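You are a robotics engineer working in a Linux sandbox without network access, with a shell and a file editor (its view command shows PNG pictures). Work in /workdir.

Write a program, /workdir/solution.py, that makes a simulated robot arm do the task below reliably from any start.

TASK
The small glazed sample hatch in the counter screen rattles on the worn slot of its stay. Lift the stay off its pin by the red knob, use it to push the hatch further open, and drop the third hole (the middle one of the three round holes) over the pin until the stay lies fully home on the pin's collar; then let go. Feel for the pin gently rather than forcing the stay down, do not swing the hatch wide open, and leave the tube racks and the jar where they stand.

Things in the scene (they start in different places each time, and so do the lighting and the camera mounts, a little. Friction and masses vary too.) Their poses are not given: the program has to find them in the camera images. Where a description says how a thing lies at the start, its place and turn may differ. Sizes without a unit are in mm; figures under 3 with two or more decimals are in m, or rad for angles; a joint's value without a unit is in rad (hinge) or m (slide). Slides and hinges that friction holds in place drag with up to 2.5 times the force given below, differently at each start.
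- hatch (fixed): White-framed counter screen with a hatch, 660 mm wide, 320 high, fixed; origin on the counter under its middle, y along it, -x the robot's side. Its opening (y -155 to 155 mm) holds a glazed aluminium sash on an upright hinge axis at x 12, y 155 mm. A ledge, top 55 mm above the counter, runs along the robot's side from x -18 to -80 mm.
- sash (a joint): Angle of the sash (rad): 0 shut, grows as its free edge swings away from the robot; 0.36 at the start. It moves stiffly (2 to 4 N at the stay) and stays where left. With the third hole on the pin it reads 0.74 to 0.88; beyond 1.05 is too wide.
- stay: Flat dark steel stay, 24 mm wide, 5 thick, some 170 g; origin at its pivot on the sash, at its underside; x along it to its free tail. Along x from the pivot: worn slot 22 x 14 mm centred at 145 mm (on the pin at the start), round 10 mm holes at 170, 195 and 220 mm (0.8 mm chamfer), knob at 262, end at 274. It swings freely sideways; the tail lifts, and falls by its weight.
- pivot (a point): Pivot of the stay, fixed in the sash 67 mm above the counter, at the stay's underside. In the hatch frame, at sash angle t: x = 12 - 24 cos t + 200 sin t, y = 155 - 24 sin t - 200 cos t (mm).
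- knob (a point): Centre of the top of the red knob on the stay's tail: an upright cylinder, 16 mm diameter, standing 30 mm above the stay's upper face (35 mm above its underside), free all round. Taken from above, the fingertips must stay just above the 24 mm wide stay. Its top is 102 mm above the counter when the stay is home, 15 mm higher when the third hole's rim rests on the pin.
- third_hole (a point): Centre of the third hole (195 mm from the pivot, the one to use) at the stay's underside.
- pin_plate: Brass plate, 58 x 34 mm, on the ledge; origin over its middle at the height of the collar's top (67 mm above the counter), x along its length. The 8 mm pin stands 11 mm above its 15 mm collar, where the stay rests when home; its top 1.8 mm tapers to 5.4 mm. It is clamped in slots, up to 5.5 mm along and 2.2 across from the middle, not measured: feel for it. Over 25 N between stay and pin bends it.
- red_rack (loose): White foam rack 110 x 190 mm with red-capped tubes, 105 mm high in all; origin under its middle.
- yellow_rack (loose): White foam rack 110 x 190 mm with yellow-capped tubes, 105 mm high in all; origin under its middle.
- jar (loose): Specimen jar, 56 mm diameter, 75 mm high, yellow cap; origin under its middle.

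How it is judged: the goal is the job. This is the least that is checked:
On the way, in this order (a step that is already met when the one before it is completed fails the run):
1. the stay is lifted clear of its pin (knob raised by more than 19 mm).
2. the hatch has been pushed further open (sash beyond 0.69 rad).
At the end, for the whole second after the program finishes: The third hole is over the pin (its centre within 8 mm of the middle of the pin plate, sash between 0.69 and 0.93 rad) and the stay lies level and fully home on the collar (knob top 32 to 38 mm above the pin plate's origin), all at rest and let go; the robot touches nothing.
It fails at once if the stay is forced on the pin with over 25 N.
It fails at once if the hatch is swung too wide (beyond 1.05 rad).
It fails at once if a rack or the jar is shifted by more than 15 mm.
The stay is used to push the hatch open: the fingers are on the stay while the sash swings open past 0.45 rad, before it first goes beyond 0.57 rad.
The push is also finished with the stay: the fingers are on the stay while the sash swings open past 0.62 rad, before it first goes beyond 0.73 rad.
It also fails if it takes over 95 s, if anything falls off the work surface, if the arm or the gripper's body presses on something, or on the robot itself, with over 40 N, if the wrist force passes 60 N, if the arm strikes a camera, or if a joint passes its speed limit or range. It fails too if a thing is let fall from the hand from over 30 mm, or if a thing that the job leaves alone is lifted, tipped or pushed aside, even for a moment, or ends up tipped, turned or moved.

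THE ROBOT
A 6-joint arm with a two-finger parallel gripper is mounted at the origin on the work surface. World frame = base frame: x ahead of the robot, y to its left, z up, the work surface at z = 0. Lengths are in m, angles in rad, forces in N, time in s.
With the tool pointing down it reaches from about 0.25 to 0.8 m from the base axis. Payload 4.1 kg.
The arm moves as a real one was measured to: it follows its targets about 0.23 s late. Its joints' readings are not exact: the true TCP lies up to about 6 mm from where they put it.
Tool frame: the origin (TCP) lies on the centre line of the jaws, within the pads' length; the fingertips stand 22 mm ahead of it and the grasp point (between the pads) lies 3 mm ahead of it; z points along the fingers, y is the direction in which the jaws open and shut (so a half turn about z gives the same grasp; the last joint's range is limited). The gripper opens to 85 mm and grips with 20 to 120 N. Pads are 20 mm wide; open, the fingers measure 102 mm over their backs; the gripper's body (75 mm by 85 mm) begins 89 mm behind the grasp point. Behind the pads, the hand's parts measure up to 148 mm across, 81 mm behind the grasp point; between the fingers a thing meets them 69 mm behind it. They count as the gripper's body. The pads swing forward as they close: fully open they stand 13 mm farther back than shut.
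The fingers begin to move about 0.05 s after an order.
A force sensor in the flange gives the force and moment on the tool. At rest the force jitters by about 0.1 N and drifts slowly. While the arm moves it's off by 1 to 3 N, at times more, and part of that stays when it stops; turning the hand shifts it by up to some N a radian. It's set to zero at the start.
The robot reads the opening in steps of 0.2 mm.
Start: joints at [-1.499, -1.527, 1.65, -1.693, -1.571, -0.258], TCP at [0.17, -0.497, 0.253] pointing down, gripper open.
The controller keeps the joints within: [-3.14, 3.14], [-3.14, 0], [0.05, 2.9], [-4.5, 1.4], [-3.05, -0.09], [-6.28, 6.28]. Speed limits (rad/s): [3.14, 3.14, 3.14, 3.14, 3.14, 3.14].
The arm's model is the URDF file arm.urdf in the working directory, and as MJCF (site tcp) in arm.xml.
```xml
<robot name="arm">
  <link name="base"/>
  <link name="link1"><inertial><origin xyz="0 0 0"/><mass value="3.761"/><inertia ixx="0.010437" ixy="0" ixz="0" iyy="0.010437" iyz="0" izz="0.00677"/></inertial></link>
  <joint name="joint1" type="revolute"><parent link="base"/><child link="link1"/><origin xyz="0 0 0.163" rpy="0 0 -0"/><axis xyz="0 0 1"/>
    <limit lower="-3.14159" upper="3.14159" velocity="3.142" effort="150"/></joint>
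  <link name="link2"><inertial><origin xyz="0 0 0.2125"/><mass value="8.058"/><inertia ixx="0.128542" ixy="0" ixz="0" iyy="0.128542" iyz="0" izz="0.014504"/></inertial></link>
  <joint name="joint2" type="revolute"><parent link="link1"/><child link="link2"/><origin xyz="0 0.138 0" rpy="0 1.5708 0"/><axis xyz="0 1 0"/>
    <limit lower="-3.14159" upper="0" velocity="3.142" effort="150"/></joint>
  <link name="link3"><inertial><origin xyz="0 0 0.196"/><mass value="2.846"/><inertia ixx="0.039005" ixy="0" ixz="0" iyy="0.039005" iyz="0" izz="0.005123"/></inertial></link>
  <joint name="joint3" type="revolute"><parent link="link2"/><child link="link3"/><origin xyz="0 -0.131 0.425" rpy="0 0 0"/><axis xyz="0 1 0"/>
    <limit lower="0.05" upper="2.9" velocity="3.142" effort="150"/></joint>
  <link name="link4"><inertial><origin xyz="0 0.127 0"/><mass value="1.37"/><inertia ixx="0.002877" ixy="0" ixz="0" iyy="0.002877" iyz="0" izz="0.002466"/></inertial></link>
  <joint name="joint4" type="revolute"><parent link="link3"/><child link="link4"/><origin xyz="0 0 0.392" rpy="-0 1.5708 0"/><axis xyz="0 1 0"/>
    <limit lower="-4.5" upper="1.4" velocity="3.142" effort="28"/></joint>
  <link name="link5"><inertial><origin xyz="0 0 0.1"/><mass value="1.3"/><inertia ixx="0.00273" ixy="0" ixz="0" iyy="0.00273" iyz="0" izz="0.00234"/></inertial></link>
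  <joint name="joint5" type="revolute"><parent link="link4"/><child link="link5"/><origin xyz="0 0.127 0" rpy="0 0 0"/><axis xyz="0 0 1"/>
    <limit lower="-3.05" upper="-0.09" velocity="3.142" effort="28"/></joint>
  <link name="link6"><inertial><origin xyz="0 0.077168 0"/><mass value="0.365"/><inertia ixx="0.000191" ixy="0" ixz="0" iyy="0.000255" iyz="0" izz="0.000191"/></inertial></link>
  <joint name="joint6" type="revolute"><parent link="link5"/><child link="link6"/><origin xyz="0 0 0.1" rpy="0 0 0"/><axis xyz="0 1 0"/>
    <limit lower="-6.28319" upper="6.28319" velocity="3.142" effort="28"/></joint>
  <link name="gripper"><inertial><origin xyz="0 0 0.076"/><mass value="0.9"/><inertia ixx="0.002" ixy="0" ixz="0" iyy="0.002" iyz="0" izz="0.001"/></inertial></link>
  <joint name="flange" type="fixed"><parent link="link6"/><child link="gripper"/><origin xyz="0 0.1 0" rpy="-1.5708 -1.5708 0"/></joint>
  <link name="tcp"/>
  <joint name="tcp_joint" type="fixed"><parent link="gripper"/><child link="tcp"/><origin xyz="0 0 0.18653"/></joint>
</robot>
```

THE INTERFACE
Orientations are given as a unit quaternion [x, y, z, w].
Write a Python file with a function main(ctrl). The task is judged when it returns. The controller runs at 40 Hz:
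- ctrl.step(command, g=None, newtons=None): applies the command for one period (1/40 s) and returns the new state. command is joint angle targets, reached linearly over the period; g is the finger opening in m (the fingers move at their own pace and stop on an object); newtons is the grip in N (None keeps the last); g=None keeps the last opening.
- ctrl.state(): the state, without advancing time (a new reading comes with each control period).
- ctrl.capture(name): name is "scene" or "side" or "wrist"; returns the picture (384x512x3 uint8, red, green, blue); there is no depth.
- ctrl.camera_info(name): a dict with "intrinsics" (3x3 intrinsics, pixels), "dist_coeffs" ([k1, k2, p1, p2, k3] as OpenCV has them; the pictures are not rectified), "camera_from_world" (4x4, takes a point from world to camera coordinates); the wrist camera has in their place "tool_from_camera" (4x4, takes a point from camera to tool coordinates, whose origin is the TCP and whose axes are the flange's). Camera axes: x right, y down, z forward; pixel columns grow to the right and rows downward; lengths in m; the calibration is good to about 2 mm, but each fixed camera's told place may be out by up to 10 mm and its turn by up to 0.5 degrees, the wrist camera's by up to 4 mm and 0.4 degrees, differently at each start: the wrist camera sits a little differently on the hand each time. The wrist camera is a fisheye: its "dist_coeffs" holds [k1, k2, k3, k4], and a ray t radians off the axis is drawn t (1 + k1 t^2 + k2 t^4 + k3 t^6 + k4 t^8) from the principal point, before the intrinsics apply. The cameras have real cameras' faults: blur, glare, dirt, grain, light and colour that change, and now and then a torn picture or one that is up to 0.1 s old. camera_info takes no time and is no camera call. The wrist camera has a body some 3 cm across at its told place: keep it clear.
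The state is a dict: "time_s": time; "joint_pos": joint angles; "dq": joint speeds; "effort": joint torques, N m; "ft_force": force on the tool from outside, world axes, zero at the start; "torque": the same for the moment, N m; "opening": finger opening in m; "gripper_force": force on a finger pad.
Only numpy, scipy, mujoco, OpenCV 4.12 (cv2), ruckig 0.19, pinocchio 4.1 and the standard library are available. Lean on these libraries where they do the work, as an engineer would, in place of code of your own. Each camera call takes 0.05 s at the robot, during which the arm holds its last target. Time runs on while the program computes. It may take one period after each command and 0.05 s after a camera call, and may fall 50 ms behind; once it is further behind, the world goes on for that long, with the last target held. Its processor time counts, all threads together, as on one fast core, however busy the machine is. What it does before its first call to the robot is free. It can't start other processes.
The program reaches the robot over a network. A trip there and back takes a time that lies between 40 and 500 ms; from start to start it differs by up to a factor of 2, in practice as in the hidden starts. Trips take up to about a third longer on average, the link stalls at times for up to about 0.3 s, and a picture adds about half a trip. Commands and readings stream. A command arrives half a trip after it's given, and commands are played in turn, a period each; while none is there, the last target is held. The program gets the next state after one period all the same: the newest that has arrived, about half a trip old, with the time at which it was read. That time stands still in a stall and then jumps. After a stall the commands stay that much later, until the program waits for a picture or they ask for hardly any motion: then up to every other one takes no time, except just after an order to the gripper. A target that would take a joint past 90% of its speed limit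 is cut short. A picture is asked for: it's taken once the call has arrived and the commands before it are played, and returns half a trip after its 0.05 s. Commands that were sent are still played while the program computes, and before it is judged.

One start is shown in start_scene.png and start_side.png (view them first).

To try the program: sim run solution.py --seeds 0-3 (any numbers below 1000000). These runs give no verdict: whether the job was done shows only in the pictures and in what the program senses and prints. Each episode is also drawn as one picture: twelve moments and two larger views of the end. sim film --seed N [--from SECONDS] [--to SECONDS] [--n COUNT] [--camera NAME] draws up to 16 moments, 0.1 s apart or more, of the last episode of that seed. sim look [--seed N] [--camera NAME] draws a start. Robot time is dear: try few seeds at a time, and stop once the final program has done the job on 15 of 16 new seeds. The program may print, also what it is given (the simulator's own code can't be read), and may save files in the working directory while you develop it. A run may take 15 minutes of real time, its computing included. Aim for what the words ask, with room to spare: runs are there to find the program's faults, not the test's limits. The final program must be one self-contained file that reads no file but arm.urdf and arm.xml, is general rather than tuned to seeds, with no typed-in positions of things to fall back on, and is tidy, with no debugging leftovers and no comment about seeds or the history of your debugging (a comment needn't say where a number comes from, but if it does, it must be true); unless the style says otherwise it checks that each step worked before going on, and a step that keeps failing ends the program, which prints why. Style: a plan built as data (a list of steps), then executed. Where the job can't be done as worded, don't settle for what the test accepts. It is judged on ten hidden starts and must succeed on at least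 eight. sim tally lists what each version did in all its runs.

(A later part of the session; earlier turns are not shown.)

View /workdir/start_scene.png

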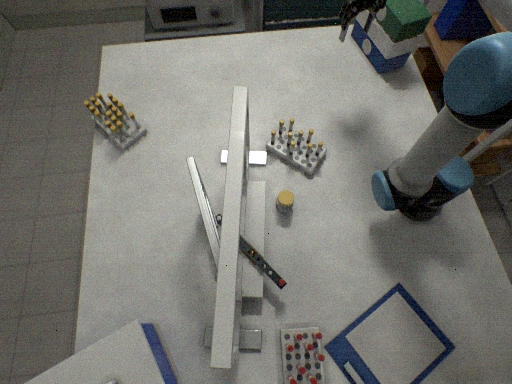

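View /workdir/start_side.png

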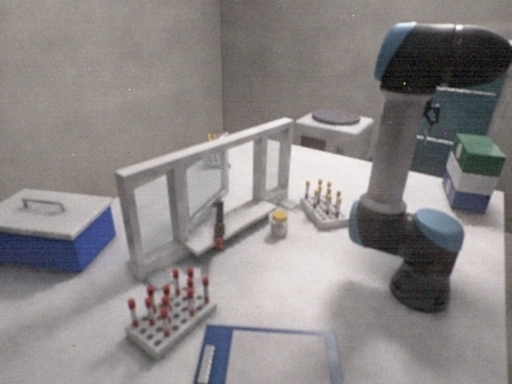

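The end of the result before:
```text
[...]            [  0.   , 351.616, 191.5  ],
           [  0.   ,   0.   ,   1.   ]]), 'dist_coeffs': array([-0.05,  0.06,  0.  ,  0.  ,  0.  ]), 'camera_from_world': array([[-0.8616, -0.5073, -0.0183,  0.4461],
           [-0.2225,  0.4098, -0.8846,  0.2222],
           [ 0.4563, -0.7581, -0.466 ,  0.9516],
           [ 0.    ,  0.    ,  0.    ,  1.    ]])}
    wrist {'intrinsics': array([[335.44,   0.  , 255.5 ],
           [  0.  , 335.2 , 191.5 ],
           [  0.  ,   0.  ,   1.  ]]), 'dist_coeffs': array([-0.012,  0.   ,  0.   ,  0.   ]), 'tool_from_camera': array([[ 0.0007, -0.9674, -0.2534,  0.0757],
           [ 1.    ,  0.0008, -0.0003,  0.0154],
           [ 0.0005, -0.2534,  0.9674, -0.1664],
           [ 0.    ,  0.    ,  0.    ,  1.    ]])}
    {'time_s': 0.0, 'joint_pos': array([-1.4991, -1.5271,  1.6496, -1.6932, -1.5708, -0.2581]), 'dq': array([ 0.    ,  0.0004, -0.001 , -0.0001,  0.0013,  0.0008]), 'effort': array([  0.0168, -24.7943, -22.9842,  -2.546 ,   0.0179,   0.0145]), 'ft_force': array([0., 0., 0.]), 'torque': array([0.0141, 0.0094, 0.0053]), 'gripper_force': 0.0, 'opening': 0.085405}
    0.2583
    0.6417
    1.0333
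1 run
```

```bash
cd /workdir; for s in 7 8 9 10 11 12 13 14 15 16 17 18; do sim look --seed $s --camera scene >/dev/null; done; cat > base.py <<'E'
import cv2
import numpy as np
import pinocchio as pin
from scipy.spatial.transform import Rotation
DT=1/40
class Arm:
    def __init__(s):
        s.m=pin.buildModelFromUrdf("arm.urdf"); s.d=s.m.createData(); s.f=s.m.getFrameId("tcp")
    def fk(s,q):
        pin.framesForwardKinematics(s.m,s.d,np.asarray(q,float)); return s.d.oMf[s.f].homogeneous.copy()
    def ik(s,T,q):
        q=np.array(q,float)
        for _ in range(100):
            C=s.fk(q)
            e=np.r_[T[:3,3]-C[:3,3],pin.log3(T[:3,:3]@C[:3,:3].T)]
            if np.linalg.norm(e)<1e-7: return q
            J=pin.computeFrameJacobian(s.m,s.d,q,s.f,pin.LOCAL_WORLD_ALIGNED)
            d=np.linalg.solve(J,e); q+=d*min(1,0.3/np.abs(d).max())
        raise RuntimeError("ik")
def down(p,yaw):
    T=np.eye(4); c,s=np.cos(yaw),np.sin(yaw)
    T[:3,:3]=[[c,s,0],[s,-c,0],[0,0,-1]]; T[:3,3]=p; return T
def proj(info,P):
    T=np.array(info["camera_from_world"]); P=np.asarray(P).reshape(-1,3)@T[:3,:3].T+T[:3,3]
    return cv2.projectPoints(P,np.zeros(3),np.zeros(3),np.array(info["intrinsics"]),np.array(info["dist_coeffs"]))[0].reshape(-1,2)
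def unproj(info,uv,z):
    n=cv2.undistortPoints(np.array(uv,float).reshape(-1,1,2),np.array(info["intrinsics"]),np.array(info["dist_coeffs"])).reshape(-1,2)
    W=np.linalg.inv(info["camera_from_world"]); r=np.c_[n,np.ones(len(n))]@W[:3,:3].T
    return W[:3,3]+r*((z-W[2,3])/r[:,2:])
def samp(im,uv):
    uv=uv.astype(np.float32).reshape(1,-1,2)
    return cv2.remap(im,uv,None,cv2.INTER_LINEAR,borderMode=cv2.BORDER_REPLICATE)[0]
def rough(im,info):
    f=cv2.GaussianBlur(im.astype(np.float32),(0,0),0.8)
    red=(f[...,0]-np.maximum(f[...,1],f[...,2]))/(f[...,0]+20)
    n,lab,st,cen=cv2.connectedComponentsWithStats((red>0.28).astype(np.uint8))
    g=f.mean(2); out=[]
    ang=np.radians(np.arange(-100,20,2.)); u=np.c_[np.cos(ang),np.sin(ang)]; v=np.c_[-u[:,1],u[:,0]]
    al=np.arange(0.02,0.095,0.005); ac=np.array([-.02,-.008,.008,.02])
    for i in range(1,n):
        if not 5<=st[i,4]<=150: continue
        k=unproj(info,cen[i],0.097)[0]
        if not 0.2<np.hypot(*k[:2])<0.8: continue
        P=k[:2]+u[:,None,None]*al[None,:,None,None]+v[:,None,None]*ac[None,None,:,None]
        P=np.concatenate([P,np.full(P.shape[:-1]+(1,),0.072)],-1)
        s=samp(g,proj(info,P)).reshape(P.shape[:-1])
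        o=np.minimum(s[...,0],s[...,3]); ins=np.maximum(s[...,1],s[...,2])
        sc=((o-ins)/(o+ins+5)).mean(1); j=sc.argmax()
        out.append((sc[j],k,ang[j],cen[i]))
    return sorted(out,key=lambda x:-x[0])
E
cat > t.py <<'E'
from base import *
info={'intrinsics': np.array([[313.168,0,257.476],[0,312.816,193.404],[0,0,1]]), 'dist_coeffs': np.array([-0.0517,  0.0628,  0.0005,  0.001 , -0.0213]), 'camera_from_world': np.array([[-0.9926,  0.1216,  0.0013,  0.5481],[ 0.1124,  0.9214, -0.3719,  0.0099],[-0.0465, -0.369 , -0.9283,  1.0318],[0,0,0,1]])}
L=[]
for i in list(range(1,12,2))+list(range(15,27)):
    im=cv2.imread(f'pics/look_{i}.png'); r=rough(im[...,::-1],info)
    print(i,[(round(float(a[0]),2),a[1][:2].round(3),round(np.degrees(a[2]))) for a in r[:2]])
    cv2.circle(im,tuple(int(x) for x in r[0][3]),9,(0,255,0)); L.append(im[60:360,130:386])
cv2.imwrite('m1.png',np.vstack([np.hstack(L[i:i+6]) for i in (0,6,12)]))
a=Arm(); print(a.fk([-1.499, -1.527, 1.65, -1.693, -1.571, -0.258]).round(3))
E
python3 t.py
```

View /workdir/m1.png

```text
1 [(0.37, array([0.472, 0.081]), -34), (0.02, array([ 0.536, -0.484]), -94)]
3 [(0.29, array([0.484, 0.196]), -54), (0.02, array([0.4  , 0.341]), -32)]
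5 [(0.26, array([ 0.462, -0.028]), -44), (0.03, array([ 0.456, -0.565]), -98)]
7 [(0.33, array([0.61 , 0.115]), -50), (0.02, array([ 0.528, -0.391]), 0)]
9 [(0.55, array([0.564, 0.115]), -54), (0.03, array([-0.215, -0.013]), 18)]
11 [(0.31, array([0.524, 0.034]), -48), (0.02, array([0.498, 0.328]), 8)]
15 [(0.49, array([0.535, 0.096]), -54), (0.01, array([ 0.407, -0.397]), -76)]
16 [(0.26, array([0.468, 0.101]), -32), (0.04, array([ 0.53 , -0.322]), -92)]
17 [(0.43, array([0.52 , 0.083]), -42), (0.03, array([0.402, 0.339]), -54)]
18 [(0.3, array([0.509, 0.01 ]), -56), (0.02, array([ 0.393, -0.354]), -6)]
19 [(0.37, array([0.512, 0.142]), -54), (-0.0, array([ 0.433, -0.264]), 6)]
20 [(0.21, array([0.467, 0.139]), -36), (-0.01, array([ 0.475, -0.354]), -12)]
21 [(0.28, array([ 0.506, -0.013]), -32), (0.02, array([ 0.57 , -0.542]), -92)]
22 [(0.38, array([0.465, 0.143]), -40), (0.08, array([-0.192, -0.503]), 6)]
23 [(0.37, array([0.535, 0.226]), -58), (0.13, array([-0.234, -0.045]), 16)]
24 [(0.15, array([0.453, 0.087]), -44), (0.05, array([0.431, 0.315]), -92)]
25 [(0.43, array([0.525, 0.015]), -46), (0.03, array([ 0.48 , -0.462]), -70)]
26 [(0.31, array([0.526, 0.262]), -52), (0.01, array([ 0.384, -0.233]), -98)]
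[[ 0.324 -0.946 -0.     0.17 ]
 [-0.946 -0.324  0.001 -0.497]
 [-0.001 -0.    -1.     0.253]
 [ 0.     0.     0.     1.   ]]
```

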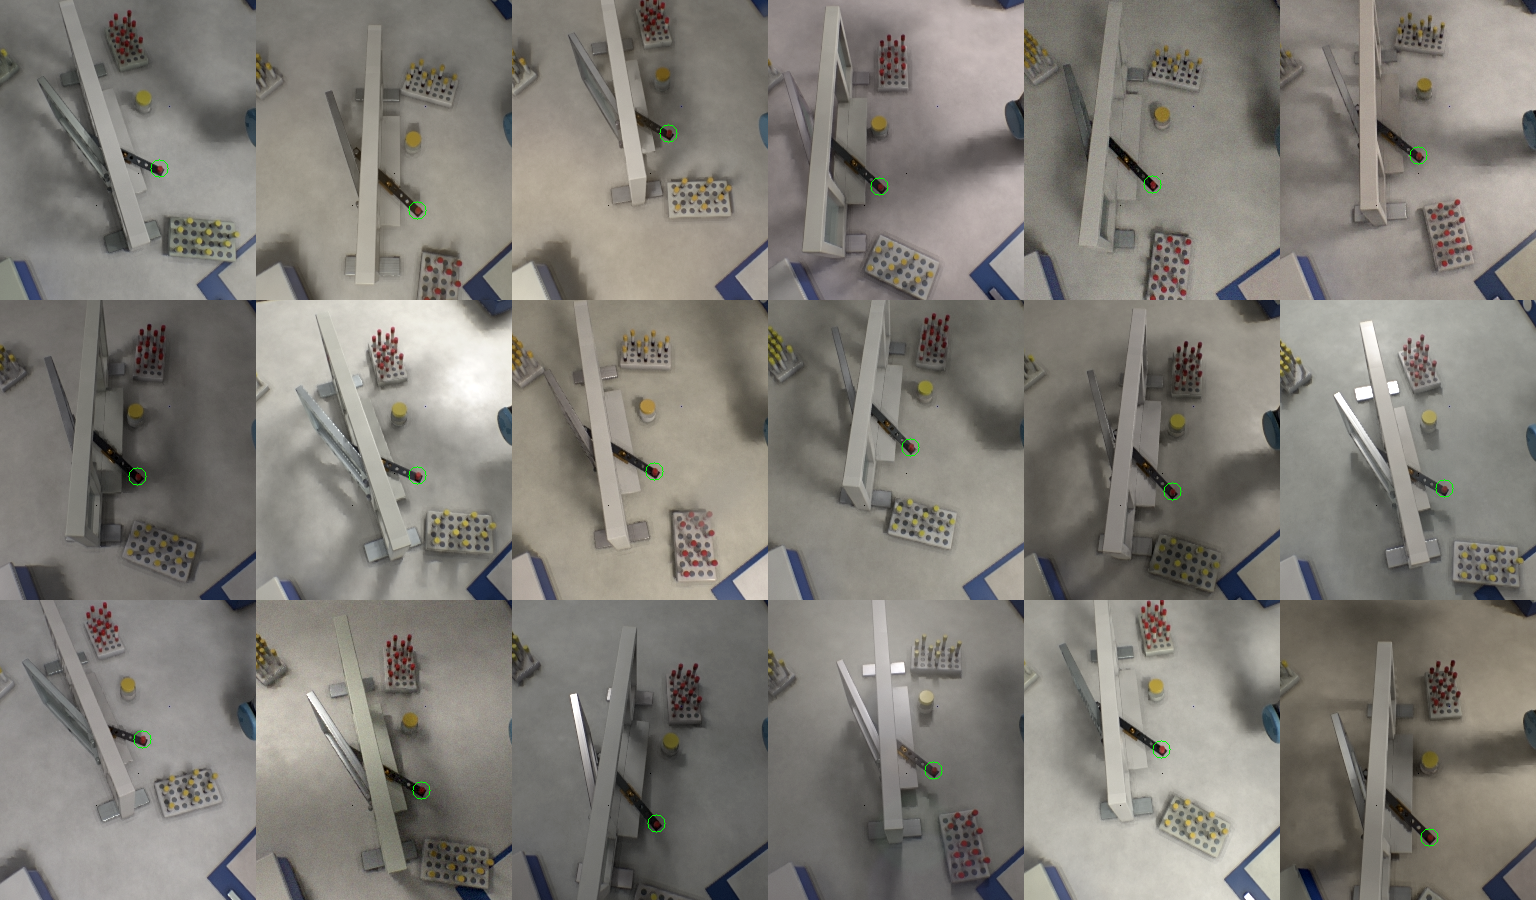

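```bash
cd /workdir; cat base.py > p1.py; cat >> p1.py <<'E'
import pickle
def main(ctrl):
    A=Arm(); q=np.array(ctrl.state()["joint_pos"])
    info={n:ctrl.camera_info(n) for n in ("scene","side","wrist")}
    im=ctrl.capture("scene"); sc,k,a,_=rough(im,info["scene"])[0]
    print(sc,k,a)
    rec=dict(info=info,scene=im,k=k,a=a,views=[],log=[])
    def step(q,g=None):
        s=ctrl.step(q,g); rec["log"].append((q.copy(),s)); return s
    def mj(q1,T):
        nonlocal q
        n=int(T/DT)
        for i in range(1,n+1):
            t=i/n; step(q+(q1-q)*(10*t**3-15*t**4+6*t**5))
        q=q1
    def shot(g=None):
        for i in range(30): step(q,g)
        im=ctrl.capture("wrist"); rec["views"].append((im,step(q)))
    T=A.fk(q); T[2,3]=0.40; mj(A.ik(T,q),1.0)
    u=np.array([np.cos(a),np.sin(a),0])
    seed=q.copy(); seed[0]=0; seed[5]=q[5]+2.6
    def go(back,z,yaw,T,g=None,s=None):
        p=k-back*u; p[2]=z
        mj(A.ik(down(p,yaw),q if s is None else s),T)
    go(0.03,0.40,a-np.pi/2,3,s=seed)
    go(0,0.2,a-np.pi/2,1.5); shot()
    go(0,0.14,a-np.pi/2,1); shot(); shot(0.016)
    go(0,0.2,a-np.pi/2,1); 
    go(0,0.2,a-np.pi,2); shot(0.085)
    go(0,0.14,a-np.pi,1); shot(); shot(0.016)
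    print(q)
    pickle.dump(rec,open(f"d/v_{int(k[0]*1000)}_{int(k[1]*1000)}.pkl","wb"))
E
sim run p1.py --seeds 1-2; ls d; python3 -c "
import pickle,glob,cv2,numpy as np
for j,f in enumerate(sorted(glob.glob('d/v_*'))):
    V=[v[0][...,::-1] for v in pickle.load(open(f,'rb'))['views']]
    cv2.imwrite(f'm{j+1}.png',np.vstack([np.hstack(V[:3]),np.hstack(V[3:])]))
"
```

View /workdir/m1.png

View /workdir/m2.png

```text
seed 1: ran (19.35 s)
  peaks (forces smoothed over 0.04 s; joint_speed as a share of its limit): {'wrist_N': 0.84, 'joint_speed': 0.45}
  printed:
    0.3737836 [0.47177366 0.08058349 0.097     ] -0.5934119456780721
    [-0.11459513 -1.56547521  1.99000693 -1.9953337  -1.57079959  3.62041315]
seed 2: ran (19.17 s)
  peaks (forces smoothed over 0.04 s; joint_speed as a share of its limit): {'wrist_N': 1.03, 'joint_speed': 0.58}
  printed:
    0.29270062 [0.4976237  0.19105799 0.097     ] -0.9773843811168246
    [ 0.11247237 -1.43624836  1.8500683  -1.98462036 -1.57079803  4.23145308]
seed 1 drawn, picture: /workdir/pics/film_3_1.png
seed 2 drawn, picture: /workdir/pics/film_3_2.png
2 run
v_471_80.pkl
v_497_191.pkl
```

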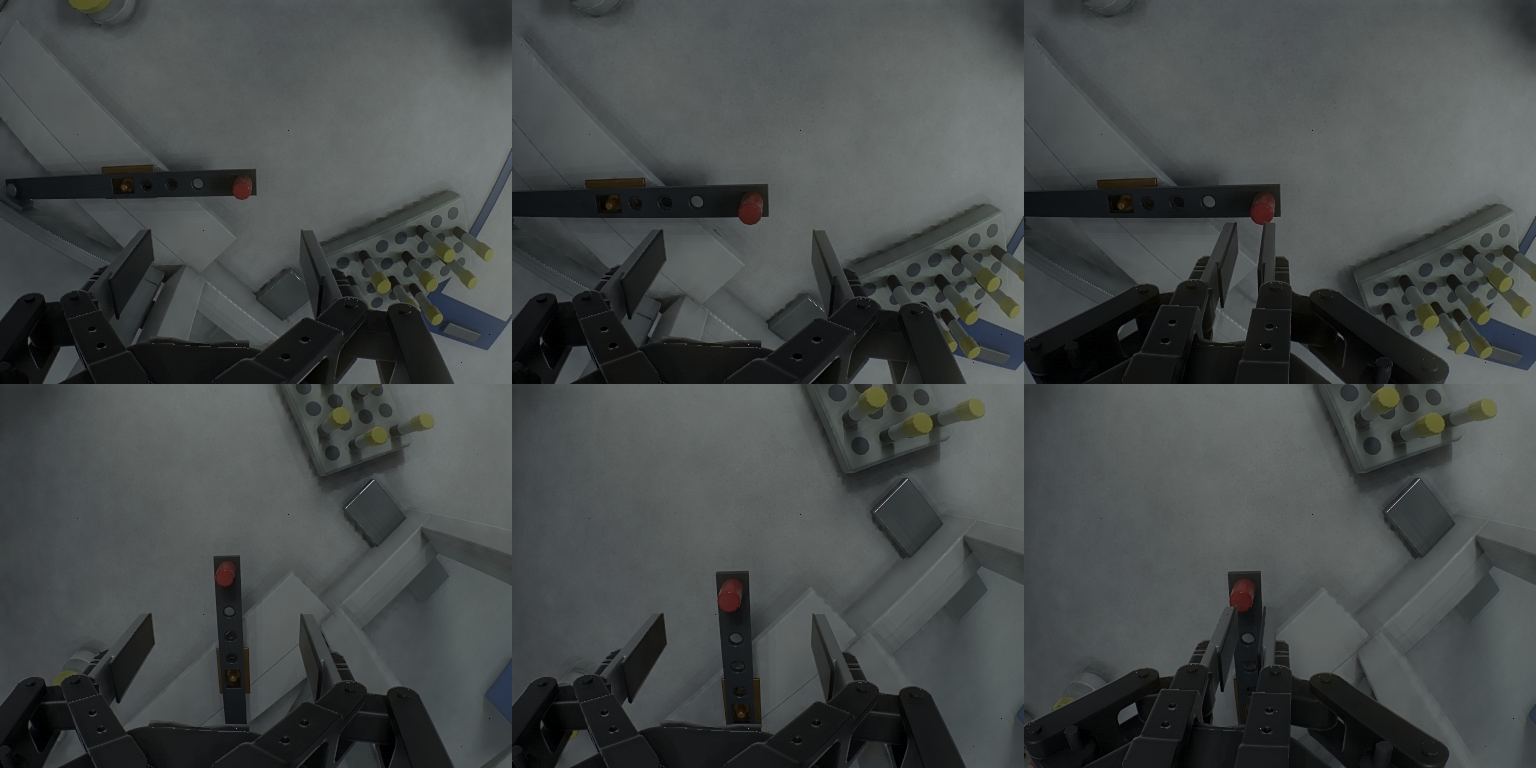

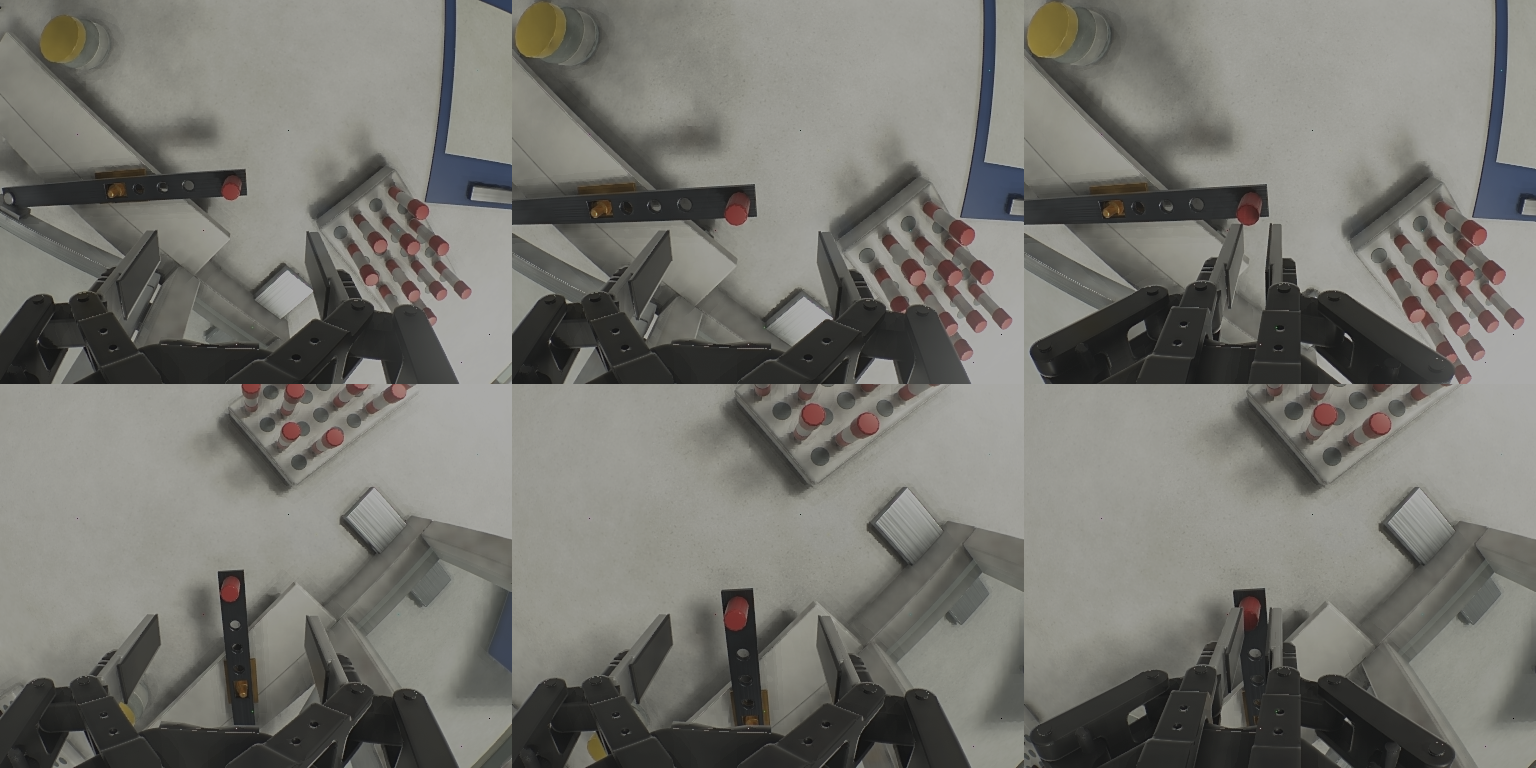

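```bash
cd /workdir; python3 -c "
import pickle,glob,cv2,numpy as np
L=[]
for j,f in enumerate(sorted(glob.glob('d/v_*'))):
    r=pickle.load(open(f,'rb'))
    V=[v[0][...,::-1] for v in r['views']]
    for i in (0,1):
        c=V[i][155:235,0:280]; c=(255*(c/ np.percentile(c,99.5)).clip(0,1)**0.7).astype(np.uint8)
        L.append(cv2.resize(c,None,fx=5,fy=5,interpolation=cv2.INTER_CUBIC))
    print(r['info']['wrist'])
    lg=r['log']; 
    from base import *
    A=Arm()
    for v in r['views']: print(v[1]['time_s'],A.fk(v[1]['joint_pos'])[:3,3].round(4),v[1]['ft_force'].round(2),v[1]['torque'].round(3),v[1]['opening'])
    for i in range(200,300,5): print(i,lg[i][1]['time_s'],(A.fk(lg[i][0])[:3,3]*1000).round(2),(A.fk(lg[i][1]['joint_pos'])[:3,3]*1000).round(2),lg[i][1]['ft_force'].round(2))
cv2.imwrite('m1.png',np.vstack(L))
"
```

View /workdir/m1.png

```text
{'intrinsics': array([[335.44,   0.  , 255.5 ],
       [  0.  , 335.2 , 191.5 ],
       [  0.  ,   0.  ,   1.  ]]), 'dist_coeffs': array([-0.012,  0.   ,  0.   ,  0.   ]), 'tool_from_camera': array([[ 7.37731458e-04, -9.67364252e-01, -2.53388750e-01,
         7.57228589e-02],
       [ 9.99999600e-01,  8.41691984e-04, -3.01874387e-04,
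         1.53746253e-02],
       [ 5.05297770e-04, -2.53388426e-01,  9.67364487e-01,
        -1.66415544e-01],
       [ 0.00000000e+00,  0.00000000e+00,  0.00000000e+00,
         1.00000000e+00]])}
6.9583 [0.4718 0.0806 0.2   ] [-2.79  0.07  0.41] [-0.02   0.01  -0.025] 0.085405
9.0833 [0.4718 0.0806 0.14  ] [-2.89 -0.29  0.51] [-0.028  0.035 -0.041] 0.085405
10.275 [0.4718 0.0806 0.14  ] [-2.84 -0.28  0.22] [-0.019  0.053 -0.04 ] 0.015965
14.45 [0.4718 0.0806 0.2   ] [-5.03  3.66 -0.65] [0.002 0.021 0.017] 0.08494
16.6333 [0.4717 0.0806 0.14  ] [-4.96  3.3   0.34] [0.001 0.056 0.026] 0.08494
17.8167 [0.4718 0.0806 0.14  ] [-5.27  3.27  0.41] [0.003 0.035 0.034] 0.015965
200 5.2917 [475.1   82.95 236.81] [464.11  92.   346.56] [-3.62 -1.36  0.55]
205 5.4167 [473.77  81.63 217.09] [469.83  89.48 318.84] [-2.61 -0.83 -1.03]
210 5.5333 [472.47  80.9  205.22] [473.54  87.09 291.12] [-1.7  -0.38  1.1 ]
215 5.675 [471.85  80.61 200.52] [475.33  84.56 259.01] [-1.96  0.09 -0.22]
220 5.775 [471.77  80.58 200.  ] [475.11  83.13 239.45] [-2.83  0.56 -0.5 ]
225 5.9167 [471.77  80.58 200.  ] [473.82  81.76 218.85] [-3.49  0.22 -0.79]
230 6.0417 [471.77  80.58 200.  ] [472.71  81.06 208.05] [-2.36 -0.93  0.45]
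235 6.1667 [471.77  80.58 200.  ] [472.12  80.79 203.01] [-2.73 -0.62  0.06]
240 6.2667 [471.77  80.58 200.  ] [471.94  80.63 201.32] [-3.05 -0.07  0.47]
245 6.3917 [471.77  80.58 200.  ] [471.82  80.64 200.45] [-3.11 -0.12  0.42]
250 6.9583 [471.77  80.58 200.  ] [471.77  80.58 200.  ] [-2.79  0.07  0.41]
255 7.0583 [471.85  80.57 199.02] [471.77  80.56 199.99] [-2.77  0.01  0.32]
260 7.2083 [472.23  80.53 193.69] [471.77  80.6  200.01] [-2.69 -0.36  0.46]
265 7.325 [472.76  80.47 183.26] [471.8   80.57 199.99] [-2.62 -0.28  0.48]
270 7.4583 [473.    80.44 169.69] [471.91  80.55 198.98] [-2.64 -0.41  1.22]
275 7.5583 [472.75  80.47 156.26] [472.12  80.54 196.08] [-3.02 -0.68  0.57]
280 7.6667 [472.23  80.53 146.09] [472.56  80.51 190.07] [-2.78 -1.77  0.67]
285 7.825 [471.85  80.57 140.94] [472.99  80.46 176.39] [-3.54  0.92  1.97]
290 7.95 [471.77  80.58 140.  ] [472.94  80.43 163.95] [-1.49 -0.2   1.13]
295 8.0667 [471.77  80.58 140.  ] [472.58  80.49 153.66] [-3.7   1.17  0.04]
{'intrinsics': array([[335.44,   0.  , 255.5 ],
       [  0.  , 335.2 , 191.5 ],
       [  0.  ,   0.  ,   1.  ]]), 'dist_coeffs': array([-0.012,  0.   ,  0.   ,  0.   ]), 'tool_from_camera': array([[ 7.37731458e-04, -9.67364252e-01, -2.53388750e-01,
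         7.57242588e-02],
       [ 9.99999600e-01,  8.41691984e-04, -3.01874387e-04,
         1.53744253e-02],
       [ 5.05297770e-04, -2.53388426e-01,  9.67364487e-01,
        -1.66414132e-01],
       [ 0.00000000e+00,  0.00000000e+00,  0.00000000e+00,
         1.00000000e+00]])}
6.9 [0.4976 0.1911 0.2   ] [-1.03 -0.86  0.22] [-0.011  0.007  0.006] 0.085405
9.05 [0.4976 0.191  0.14  ] [-0.76 -1.14  0.24] [-0.011 -0.012  0.024] 0.085405
10.175 [0.4976 0.191  0.14  ] [-0.97 -0.66  0.31] [-0.018 -0.001  0.015] 0.015965
14.3333 [0.4976 0.1911 0.2   ] [-1.75  0.93 -0.54] [-0.022  0.015  0.006] 0.08494
16.5 [0.4976 0.1911 0.14  ] [-1.91  0.69  0.6 ] [-0.02  -0.009  0.021] 0.08494
17.65 [0.4976 0.1911 0.14  ] [-1.94  0.63  0.68] [-0.021 -0.038  0.007] 0.015965
200 5.275 [502.34 196.72 236.75] [496.74 210.25 340.73] [-0.49 -0.26  1.27]
205 5.3667 [500.26 193.74 217.06] [500.01 207.93 320.47] [-1.4   0.5  -0.64]
210 5.525 [498.52 191.89 205.21] [503.25 203.22 283.08] [-3.32 -0.61  0.4 ]
215 5.6333 [497.72 191.14 200.52] [503.42 199.92 258.82] [-1.53 -0.22  0.16]
220 5.7667 [497.62 191.06 200.  ] [502.01 196.27 233.72] [-0.74 -1.85  1.07]
225 5.9 [497.62 191.06 200.  ] [500.01 193.59 216.04] [-0.89 -1.54  0.04]
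230 6.025 [497.62 191.06 200.  ] [498.64 192.11 206.63] [-1.15 -0.39  0.42]
235 6.1333 [497.62 191.06 200.  ] [498.08 191.5  202.8 ] [-1.21 -0.78  0.13]
240 6.2667 [497.62 191.06 200.  ] [497.75 191.2  200.91] [-0.66 -1.34  0.39]
245 6.4 [497.62 191.06 200.  ] [497.67 191.11 200.3 ] [-1.2  -1.15  0.24]
250 6.9 [497.62 191.06 200.  ] [497.64 191.05 200.  ] [-1.03 -0.86  0.22]
255 7.0167 [497.7  191.07 199.02] [497.61 191.07 200.01] [-0.94 -0.98  0.54]
260 7.15 [498.05 191.11 193.7 ] [497.63 191.06 200.02] [-1.21 -0.72  0.47]
265 7.275 [498.53 191.16 183.28] [497.65 191.07 199.98] [-0.95 -1.15  0.91]
270 7.4 [498.76 191.19 169.73] [497.72 191.07 199.18] [-1.3  -0.69  0.55]
275 7.5083 [498.53 191.16 156.28] [497.96 191.11 196.44] [-0.74 -0.81  0.16]
280 7.65 [498.04 191.11 146.1 ] [498.43 191.17 188.27] [-1.44 -1.35  0.81]
285 7.7417 [497.69 191.07 140.94] [498.68 191.17 180.42] [-1.23 -0.96  0.09]
290 7.9 [497.62 191.06 140.  ] [498.74 191.19 164.79] [-2.69 -1.83  0.38]
295 8.0 [497.62 191.06 140.  ] [498.45 191.14 155.68] [-1.1  -0.77  0.97]
```

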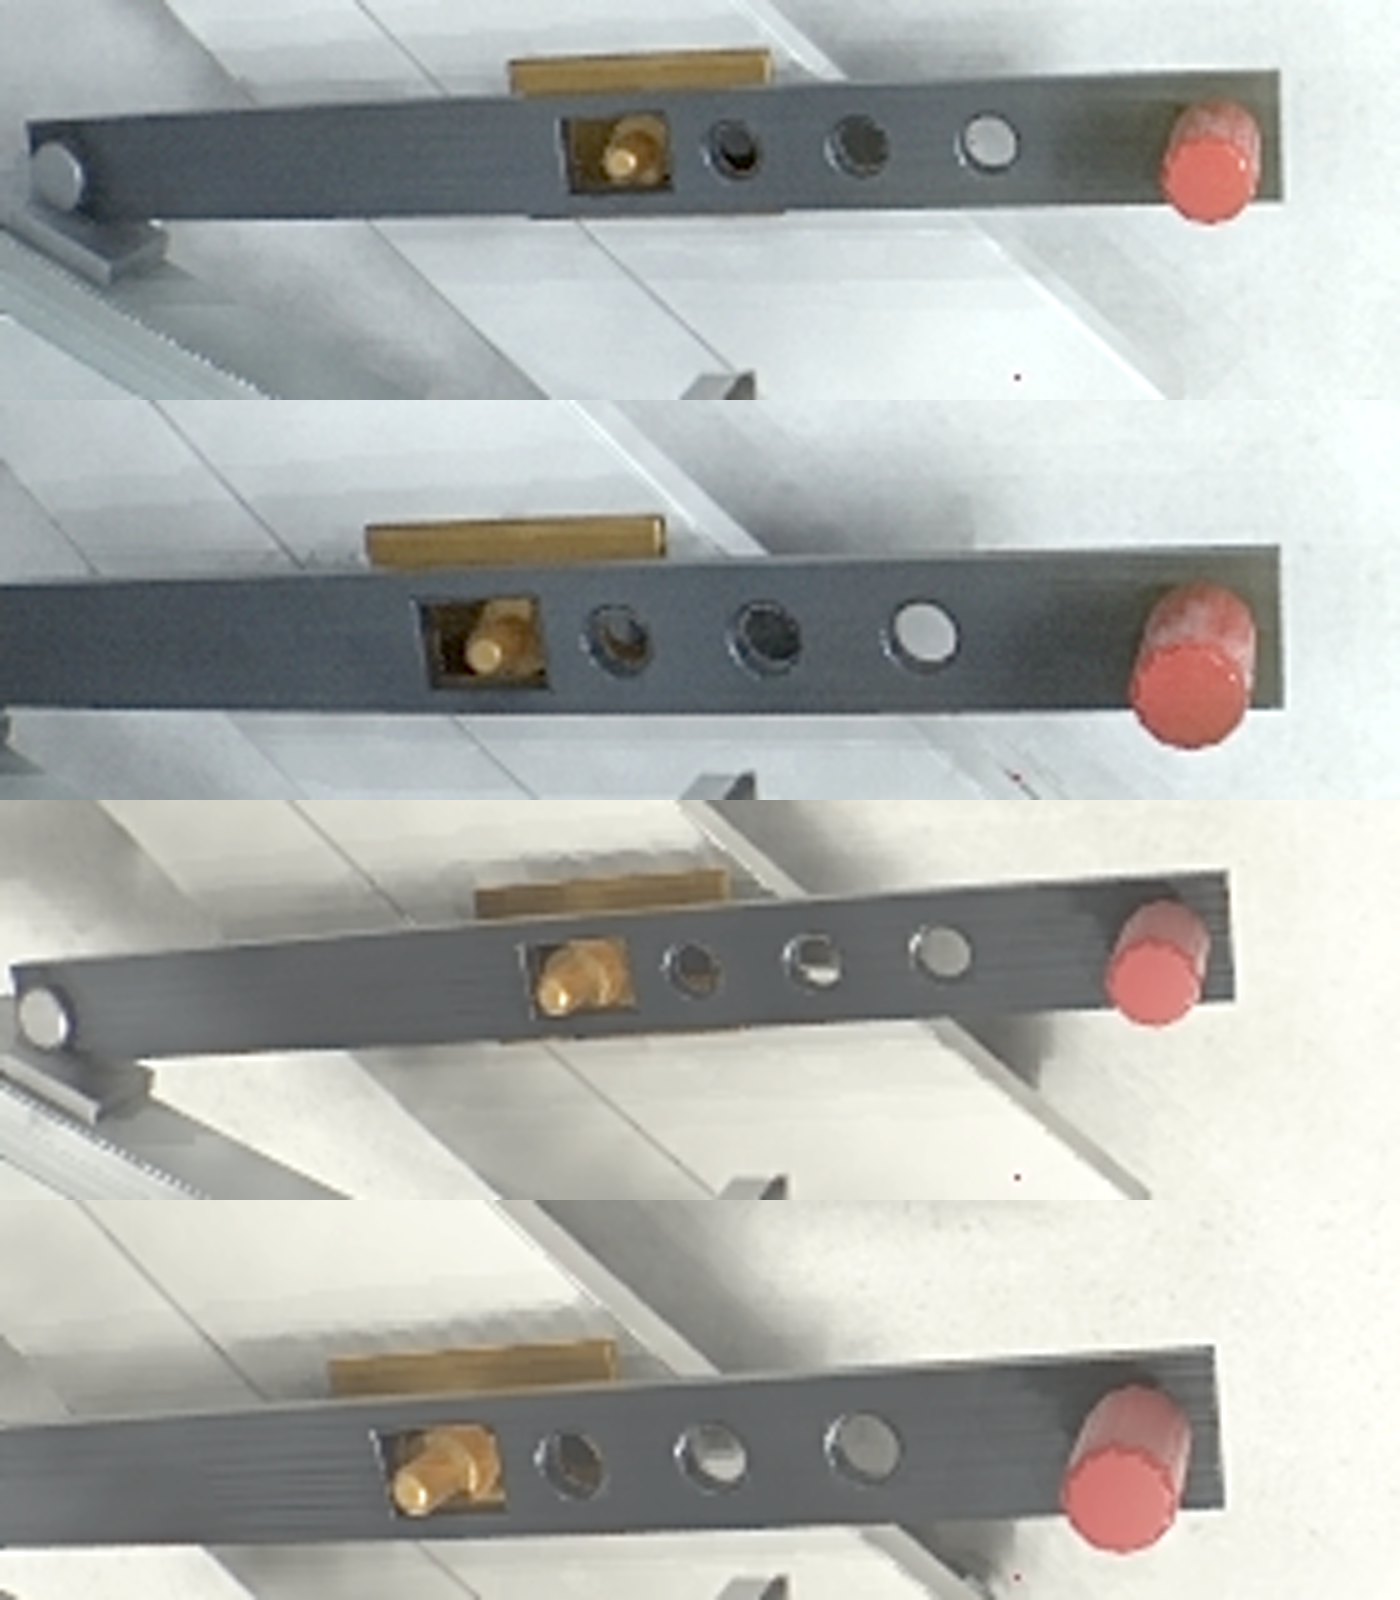

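```bash
cd /workdir; cat > part1.py <<'E'
"""Move a hatch's stay from its worn slot to its third hole.

The overhead camera finds the knob roughly.  Several wrist pictures then fix
the stay, the pin and the wrist camera's own mounting in one fit.  The hand
takes the knob with its jaws in line with the stay, so that the camera keeps
the stay in sight, and turns with the stay as it lifts and pushes.  The hole is
lined up by eye and lowered by feel.  Units: m, rad, N, s.
"""
from dataclasses import dataclass, replace

import cv2
import numpy as np
import pinocchio
from scipy.optimize import brentq, least_squares
from scipy.spatial.transform import Rotation

PERIOD = 1 / 40

# The stay, in its own frame: origin at the pivot's underside, x to the tail.
HALF_WIDTH, THICKNESS = 0.012, 0.005
SLOT_X, HOLE_X, KNOB_X, TAIL_X = 0.145, 0.195, 0.262, 0.274
KNOB_RADIUS, KNOB_TOP = 0.008, 0.035
# The pin and the sash.
HOME_Z = 0.067
PIN_HEIGHT, PIN_RADIUS, PIN_TIP_RADIUS, PIN_TAPER = 0.011, 0.004, 0.0027, 0.0018
SASH_START, SASH_GOAL_RANGE = 0.36, (0.74, 0.88)


class StepFailed(Exception):
    """A step did not have its intended effect."""


# ---------------------------------------------------------------- geometry

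def pose(rotation, position):
    T = np.eye(4)
    T[:3, :3], T[:3, 3] = rotation, position
    return T


def transform(T, points):
    return np.asarray(points) @ T[:3, :3].T + T[:3, 3]


def heading(angle):
    return np.stack([np.cos(angle), np.sin(angle)], axis=-1)


def bearing(vector):
    return np.arctan2(vector[1], vector[0])


def turned(vector, angle):
    return Rotation.from_euler("z", angle).as_matrix()[:2, :2] @ vector


@dataclass(frozen=True)
class Stay:
    """The stay's pose: its pivot, its direction to the tail, the knob's lift."""
    pivot: np.ndarray
    yaw: float
    lift: float = 0.0

    @property
    def frame(self):
        pitch = -np.arcsin(self.lift / KNOB_X)
        return pose(Rotation.from_euler("ZY", [self.yaw, pitch]).as_matrix(), self.pivot)

    def point(self, x, y=0.0, z=0.0):
        return transform(self.frame, [x, y, z])

    def moved(self, along, across, turn, up=0.0):
        """The stay shifted at its knob and turned about the knob."""
        knob = self.point(KNOB_X, 0, 0) + [*turned([along, across], self.yaw), up]
        new = replace(self, yaw=self.yaw + turn)
        return replace(new, pivot=new.pivot + knob - new.point(KNOB_X))


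# ------------------------------------------------------------------ vision

@dataclass
class View:
    """A picture and the camera that took it."""
    image: np.ndarray
    info: dict
    tool: np.ndarray = None  # the tool's pose, for the wrist camera
    mount: np.ndarray = None  # the wrist camera's pose on the tool

    @property
    def camera(self):
        if self.tool is None:
            return np.linalg.inv(self.info["camera_from_world"])
        return self.tool @ self.mount

    def project(self, points):
        local = transform(np.linalg.inv(self.camera), points)
        lens = cv2 if self.tool is None else cv2.fisheye
        pixels, _ = lens.projectPoints(local.reshape(-1, 1, 3), np.zeros(3), np.zeros(3),
                                       self.info["intrinsics"], self.info["dist_coeffs"])
        return pixels.reshape(local.shape[:-1] + (2,))

    def on_plane(self, pixel, z):
        lens = cv2 if self.tool is None else cv2.fisheye
        flat = lens.undistortPoints(np.reshape(pixel, (1, 1, 2)).astype(float),
                                    self.info["intrinsics"], self.info["dist_coeffs"])
        origin, ray = self.camera[:3, 3], self.camera[:3, :3] @ [*flat.ravel(), 1]
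        return origin + ray * (z - origin[2]) / ray[2]

    def channels(self):
        """Brightness, redness and brassiness, slightly smoothed."""
        r, g, b = cv2.split(cv2.GaussianBlur(self.image.astype(np.float32), (0, 0), 0.7))
        return (r + g + b) / 3, r - np.maximum(g, b), r - b


def sample(channel, pixels):
    """Interpolated values of a channel; NaN outside the picture."""
    return map_coordinates(channel, [pixels[..., 1], pixels[..., 0]], order=1, cval=np.nan)


def spot_stay(view):
    """Rough pose of the stay: the red blob with a dark bar leading away from it."""
    grey, red, _ = view.channels()
    mask = red > 0.28 * (view.image[..., 0] + 20.0)
    _, _, stats, centres = cv2.connectedComponentsWithStats(mask.astype(np.uint8))
    yaws = np.radians(np.arange(0, 360, 2))
    along, across = np.meshgrid(np.arange(0.02, 0.1, 0.005), [-0.02, -0.008, 0.008, 0.02])
    bars = (-heading(yaws)[:, None, None] * along[..., None]
            + heading(yaws + np.pi / 2)[:, None, None] * across[..., None])
    bars = np.pad(bars, [(0, 0)] * 3 + [(0, 1)])
    best_score, best = 0.08, None
    for area, centre in zip(stats[1:, cv2.CC_STAT_AREA], centres[1:]):
        knob = view.on_plane(centre, HOME_Z + 0.75 * KNOB_TOP)
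        scale = view.info["intrinsics"][0, 0] / np.linalg.norm(knob - view.camera[:3, 3])
        fill = area / (np.pi * (KNOB_RADIUS * scale) ** 2)
        if not (0.2 < fill < 5 and 0.25 < np.linalg.norm(knob[:2]) < 0.8):
            continue
        seen = sample(grey, view.project(bars + [*knob[:2], HOME_Z + THICKNESS]))
        beside, on = np.minimum(seen[:, 0], seen[:, 3]), np.maximum(seen[:, 1], seen[:, 2])
        score = np.nan_to_num((beside - on) / (beside + on + 5)).mean(axis=1)
        if score.max() > best_score:
            yaw = yaws[score.argmax()]
            best_score = score.max()
            best = Stay(np.array([*(knob[:2] - KNOB_X * heading(yaw)), HOME_Z]), yaw)
    if best is None:
        raise StepFailed("no red knob on a dark stay is in the picture")
    return best


def outline(stay, view):
    """Points of the stay's outline as the camera sees it, in the stay's frame.

    Returns the points, their outward directions, and which part each is on:
    0 and 1 for the long edges, 2 for the tail's end, 3 for the knob.
    """
    eye = transform(np.linalg.inv(stay.frame), view.camera[:3, 3])
    rows = []
    for part, side in enumerate((-1, 1)):
        z = 0 if side * eye[1] > HALF_WIDTH else THICKNESS
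        rows += [(x, side * HALF_WIDTH, z, 0, side, 0, part) for x in np.arange(0.04, 0.25, 0.006)]
    z = 0 if eye[0] > TAIL_X else THICKNESS
    rows += [(TAIL_X, y, z, 1, 0, 0, 2) for y in np.linspace(-0.009, 0.009, 10)]
    away = bearing([KNOB_X, 0] - eye[:2])
    for c, s in heading(away + np.linspace(-np.pi / 2, np.pi / 2, 13)):
        rows.append((KNOB_X + KNOB_RADIUS * c, KNOB_RADIUS * s, KNOB_TOP, c, s, 0, 3))
    rows = np.array(rows)
    return rows[:, :3], rows[:, 3:6], rows[:, 6].astype(int)


def match_edges(stay, view, reach):
    """Find the picture's edge within `reach` pixels of each outline point."""
    points, outward, parts = outline(stay, view)
    tangent = np.cross([0, 0, 1], outward)
    at, out, side = (view.project(transform(stay.frame, points + 0.001 * d))
                     for d in (0, outward, tangent))
    tangent = (side - at) / np.linalg.norm(side - at, axis=1, keepdims=True)
    normal = tangent[:, ::-1] * [1, -1]
    normal *= np.sign(np.sum(normal * (out - at), axis=1, keepdims=True))
    offsets = np.arange(-reach - 1, reach + 1.1, 0.5)
    pixels = (at[:, None, None] + normal[:, None, None] * offsets[:, None, None]
              + tangent[:, None, None] * np.array([-1, 0, 1])[:, None])
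    grey, red, _ = view.channels()
    profile = np.where(parts[:, None] == 3, -sample(red, pixels).mean(axis=2),
                       sample(grey, pixels).mean(axis=2))
    rise = np.nan_to_num(profile[:, 2:] - profile[:, :-2])
    peak = rise[:, 1:-1].argmax(axis=1) + 1
    before, top, after = (rise[np.arange(len(rise)), peak + i] for i in (-1, 0, 1))
    found = (top > 3) & (top >= before) & (top >= after)
    shift = offsets[peak + 1] + 0.25 * (before - after) / np.minimum(before + after - 2 * top, -1e-6)
    edges = at + normal * shift[:, None]
    return points[found], edges[found], normal[found], parts[found]


def edge_errors(stay, view, match):
    points, edges, normals, _ = match
    return np.sum((view.project(transform(stay.frame, points)) - edges) * normals, axis=1)
E
sed -i 's/^from scipy.optimize/from scipy.ndimage import map_coordinates\nfrom scipy.optimize/' part1.py
cat > part2.py <<'E'


def fit_stay(stay, views, calibrate=False):
    """Fit the stay's outline to wrist pictures; returns the stay and the views.

    With `calibrate`, the stay's height and the camera's mounting are fitted
    too; that takes pictures from several places and turns of the hand.
    """
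    spread = np.array([0.02, 0.02, 0.2] + calibrate * ([0.003] + 3 * [0.002] + 3 * [0.004]))

    def model(x):
        x = x * spread
        if not calibrate:
            return stay.moved(*x), views
        change = pose(Rotation.from_rotvec(x[7:]).as_matrix(), x[4:7])
        return stay.moved(*x[:4]), [replace(v, mount=v.mount @ change) for v in views]

    def errors(x):
        fitted, seen = model(x)
        return [edge_errors(fitted, v, m) for v, m in zip(seen, matches)]

    x = np.zeros(len(spread))
    for reach in (10, 5, 2):
        fitted, seen = model(x)
        matches = [match_edges(fitted, v, reach) for v in seen]
        if min(len(m[0]) for m in matches) < 20:
            raise StepFailed("the stay's edges are not in the picture")
        x = least_squares(lambda x: np.concatenate(errors(x) + [0.5 * x]), x,
                          loss="cauchy", f_scale=reach / 4, max_nfev=15).x
    for error, match in zip(errors(x), matches):
        good = np.bincount(match[3][np.abs(error) < 1], minlength=4)
        print(good, np.sqrt(np.mean(error[np.abs(error)<1]**2)).round(2), [np.median(error[match[3]==i]).round(2) for i in range(4)])
    print((x*spread*1000).round(2))
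    return model(x)
E
cat part1.py part2.py > sol.py
cat > t.py <<'E'
from sol import *
import pickle,glob,time
from base import Arm
A=Arm()
for f in sorted(glob.glob('d/v_*')):
    r=pickle.load(open(f,'rb')); I=r['info']
    t=time.time(); s=spot_stay(View(r['scene'],I['scene'])); print(s,time.time()-t)
    V=[View(im,I['wrist'],A.fk(st['joint_pos']),I['wrist']['tool_from_camera']) for im,st in r['views']]
    t=time.time(); s=spot_stay(V[0]); print(s,time.time()-t)
    s,_=fit_stay(s,V[:1]); print(s,time.time()-t)
    s,W=fit_stay(s,V,True); print(s,s.point(KNOB_X),time.time()-t)
    for w in W: fit_stay(s,[w])
E
python3 t.py
```

```text
Stay(pivot=array([ 0.68865044, -0.06668722,  0.067     ]), yaw=np.float64(2.548180707911721), lift=0.0) 0.05609250068664551
Stay(pivot=array([ 0.68282246, -0.06909648,  0.067     ]), yaw=np.float64(2.548180707911721), lift=0.0) 0.004279375076293945
[35 25 10  6] 0.44 [np.float64(0.25), np.float64(0.31), np.float64(0.0), np.float64(1.19)]
[ 0.1   1.08 25.33]
Stay(pivot=array([ 0.68577346, -0.06438522,  0.067     ]), yaw=np.float64(2.5735073269856286), lift=0.0) 0.023346662521362305
[35 29 10  9] 0.43 [np.float64(0.07), np.float64(-0.26), np.float64(-0.02), np.float64(0.86)]
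[35 25 10  8] 0.38 [np.float64(-0.07), np.float64(0.39), np.float64(0.05), np.float64(0.7)]
[35 24 10  7] 0.38 [np.float64(-0.08), np.float64(0.38), np.float64(0.01), np.float64(0.86)]
[20 20 10 13] 0.32 [np.float64(-0.3), np.float64(-0.33), np.float64(0.36), np.float64(0.31)]
[14 11 10 13] 0.37 [np.float64(-0.27), np.float64(-0.55), np.float64(-0.01), np.float64(0.09)]
[ 8  7 10 11] 0.42 [np.float64(-0.06), np.float64(-0.54), np.float64(0.04), np.float64(0.37)]
[ 3.23  1.24 -1.81 -9.97  2.09 -5.57 -0.6  -5.3   3.66  0.25]
Stay(pivot=array([ 0.68213032, -0.06409227,  0.05702872]), yaw=np.float64(2.571700464518785), lift=0.0) [0.46153703 0.07726755 0.05702872] 0.13807010650634766
[35 30 10 13] 0.46 [np.float64(-0.09), np.float64(-0.06), np.float64(0.06), np.float64(0.65)]
[ 0.14  0.22 -0.13]
[35 25 10  8] 0.37 [np.float64(0.01), np.float64(0.33), np.float64(-0.01), np.float64(0.71)]
[-0.09 -0.01  0.71]
[35 24 10  6] 0.38 [np.float64(0.03), np.float64(0.29), np.float64(0.0), np.float64(1.09)]
[-0.04 -0.06  0.34]
[21 20 10 13] 0.3 [np.float64(-0.2), np.float64(-0.31), np.float64(0.32), np.float64(0.34)]
[-0.05 -0.07 -1.  ]
[ 6 14 10 13] 0.44 [np.float64(-0.89), np.float64(-0.3), np.float64(0.02), np.float64(0.13)]
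[ 2.000e-02 -4.700e-01 -2.469e+01]
[ 4 10 10 10] 0.43 [np.float64(-0.67), np.float64(-0.03), np.float64(0.05), np.float64(0.08)]
[  0.05  -0.55 -28.51]
Stay(pivot=array([ 0.65051571, -0.02145825,  0.067     ]), yaw=np.float64(2.199114857512855), lift=0.0) 0.05514693260192871
Stay(pivot=array([ 0.65010589, -0.02907505,  0.067     ]), yaw=np.float64(2.199114857512855), lift=0.0) 0.011530399322509766
[25 25 10 11] 0.53 [np.float64(0.44), np.float64(0.66), np.float64(0.02), np.float64(0.75)]
[ 0.41  1.07 30.61]
Stay(pivot=array([ 0.65541317, -0.0245548 ,  0.067     ]), yaw=np.float64(2.2297247236156754), lift=0.0) 0.030262470245361328
[34 35 10  9] 0.4 [np.float64(0.2), np.float64(-0.0), np.float64(-0.23), np.float64(0.79)]
[34 32 10 13] 0.38 [np.float64(-0.01), np.float64(0.29), np.float64(-0.03), np.float64(0.4)]
[34 31 10 11] 0.37 [np.float64(-0.01), np.float64(0.29), np.float64(-0.01), np.float64(0.6)]
[28 17 10 13] 0.41 [np.float64(-0.07), np.float64(-0.5), np.float64(0.12), np.float64(0.51)]
[20 11 10 13] 0.47 [np.float64(-0.15), np.float64(-0.79), np.float64(-0.04), np.float64(0.01)]
[ 3  7 10  7] 0.44 [np.float64(-1.1), np.float64(-0.72), np.float64(-0.02), np.float64(0.14)]
[ -1.15   1.97  -5.15 -14.92  -0.34  -8.94  -0.39  -9.02  -1.02  -0.11]
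Stay(pivot=array([ 0.65349511, -0.02749483,  0.05207965]), yaw=np.float64(2.2245740980548265), lift=0.0) [0.49414946 0.18047864 0.05207965] 0.15894842147827148
[33 35 10 13] 0.37 [np.float64(-0.03), np.float64(0.09), np.float64(-0.04), np.float64(0.49)]
[0.17 0.39 1.67]
[34 32 10 13] 0.36 [np.float64(0.04), np.float64(0.19), np.float64(-0.1), np.float64(0.36)]
[-0.06  0.04  0.87]
[34 32 10 13] 0.39 [np.float64(0.04), np.float64(0.19), np.float64(-0.07), np.float64(0.57)]
[-0.06  0.06  1.01]
[28 17 10 13] 0.32 [np.float64(-0.19), np.float64(-0.44), np.float64(0.15), np.float64(0.3)]
[ 0.07 -0.32 -4.2 ]
[20  8 10 13] 0.41 [np.float64(-0.15), np.float64(-0.92), np.float64(-0.05), np.float64(0.06)]
[ 0.01 -0.27 -3.  ]
[4 9 7 4] 0.48 [np.float64(0.36), np.float64(0.7), np.float64(-0.19), np.float64(0.12)]
[ 3.0000e-02 -5.6200e+00 -1.1553e+02]
```

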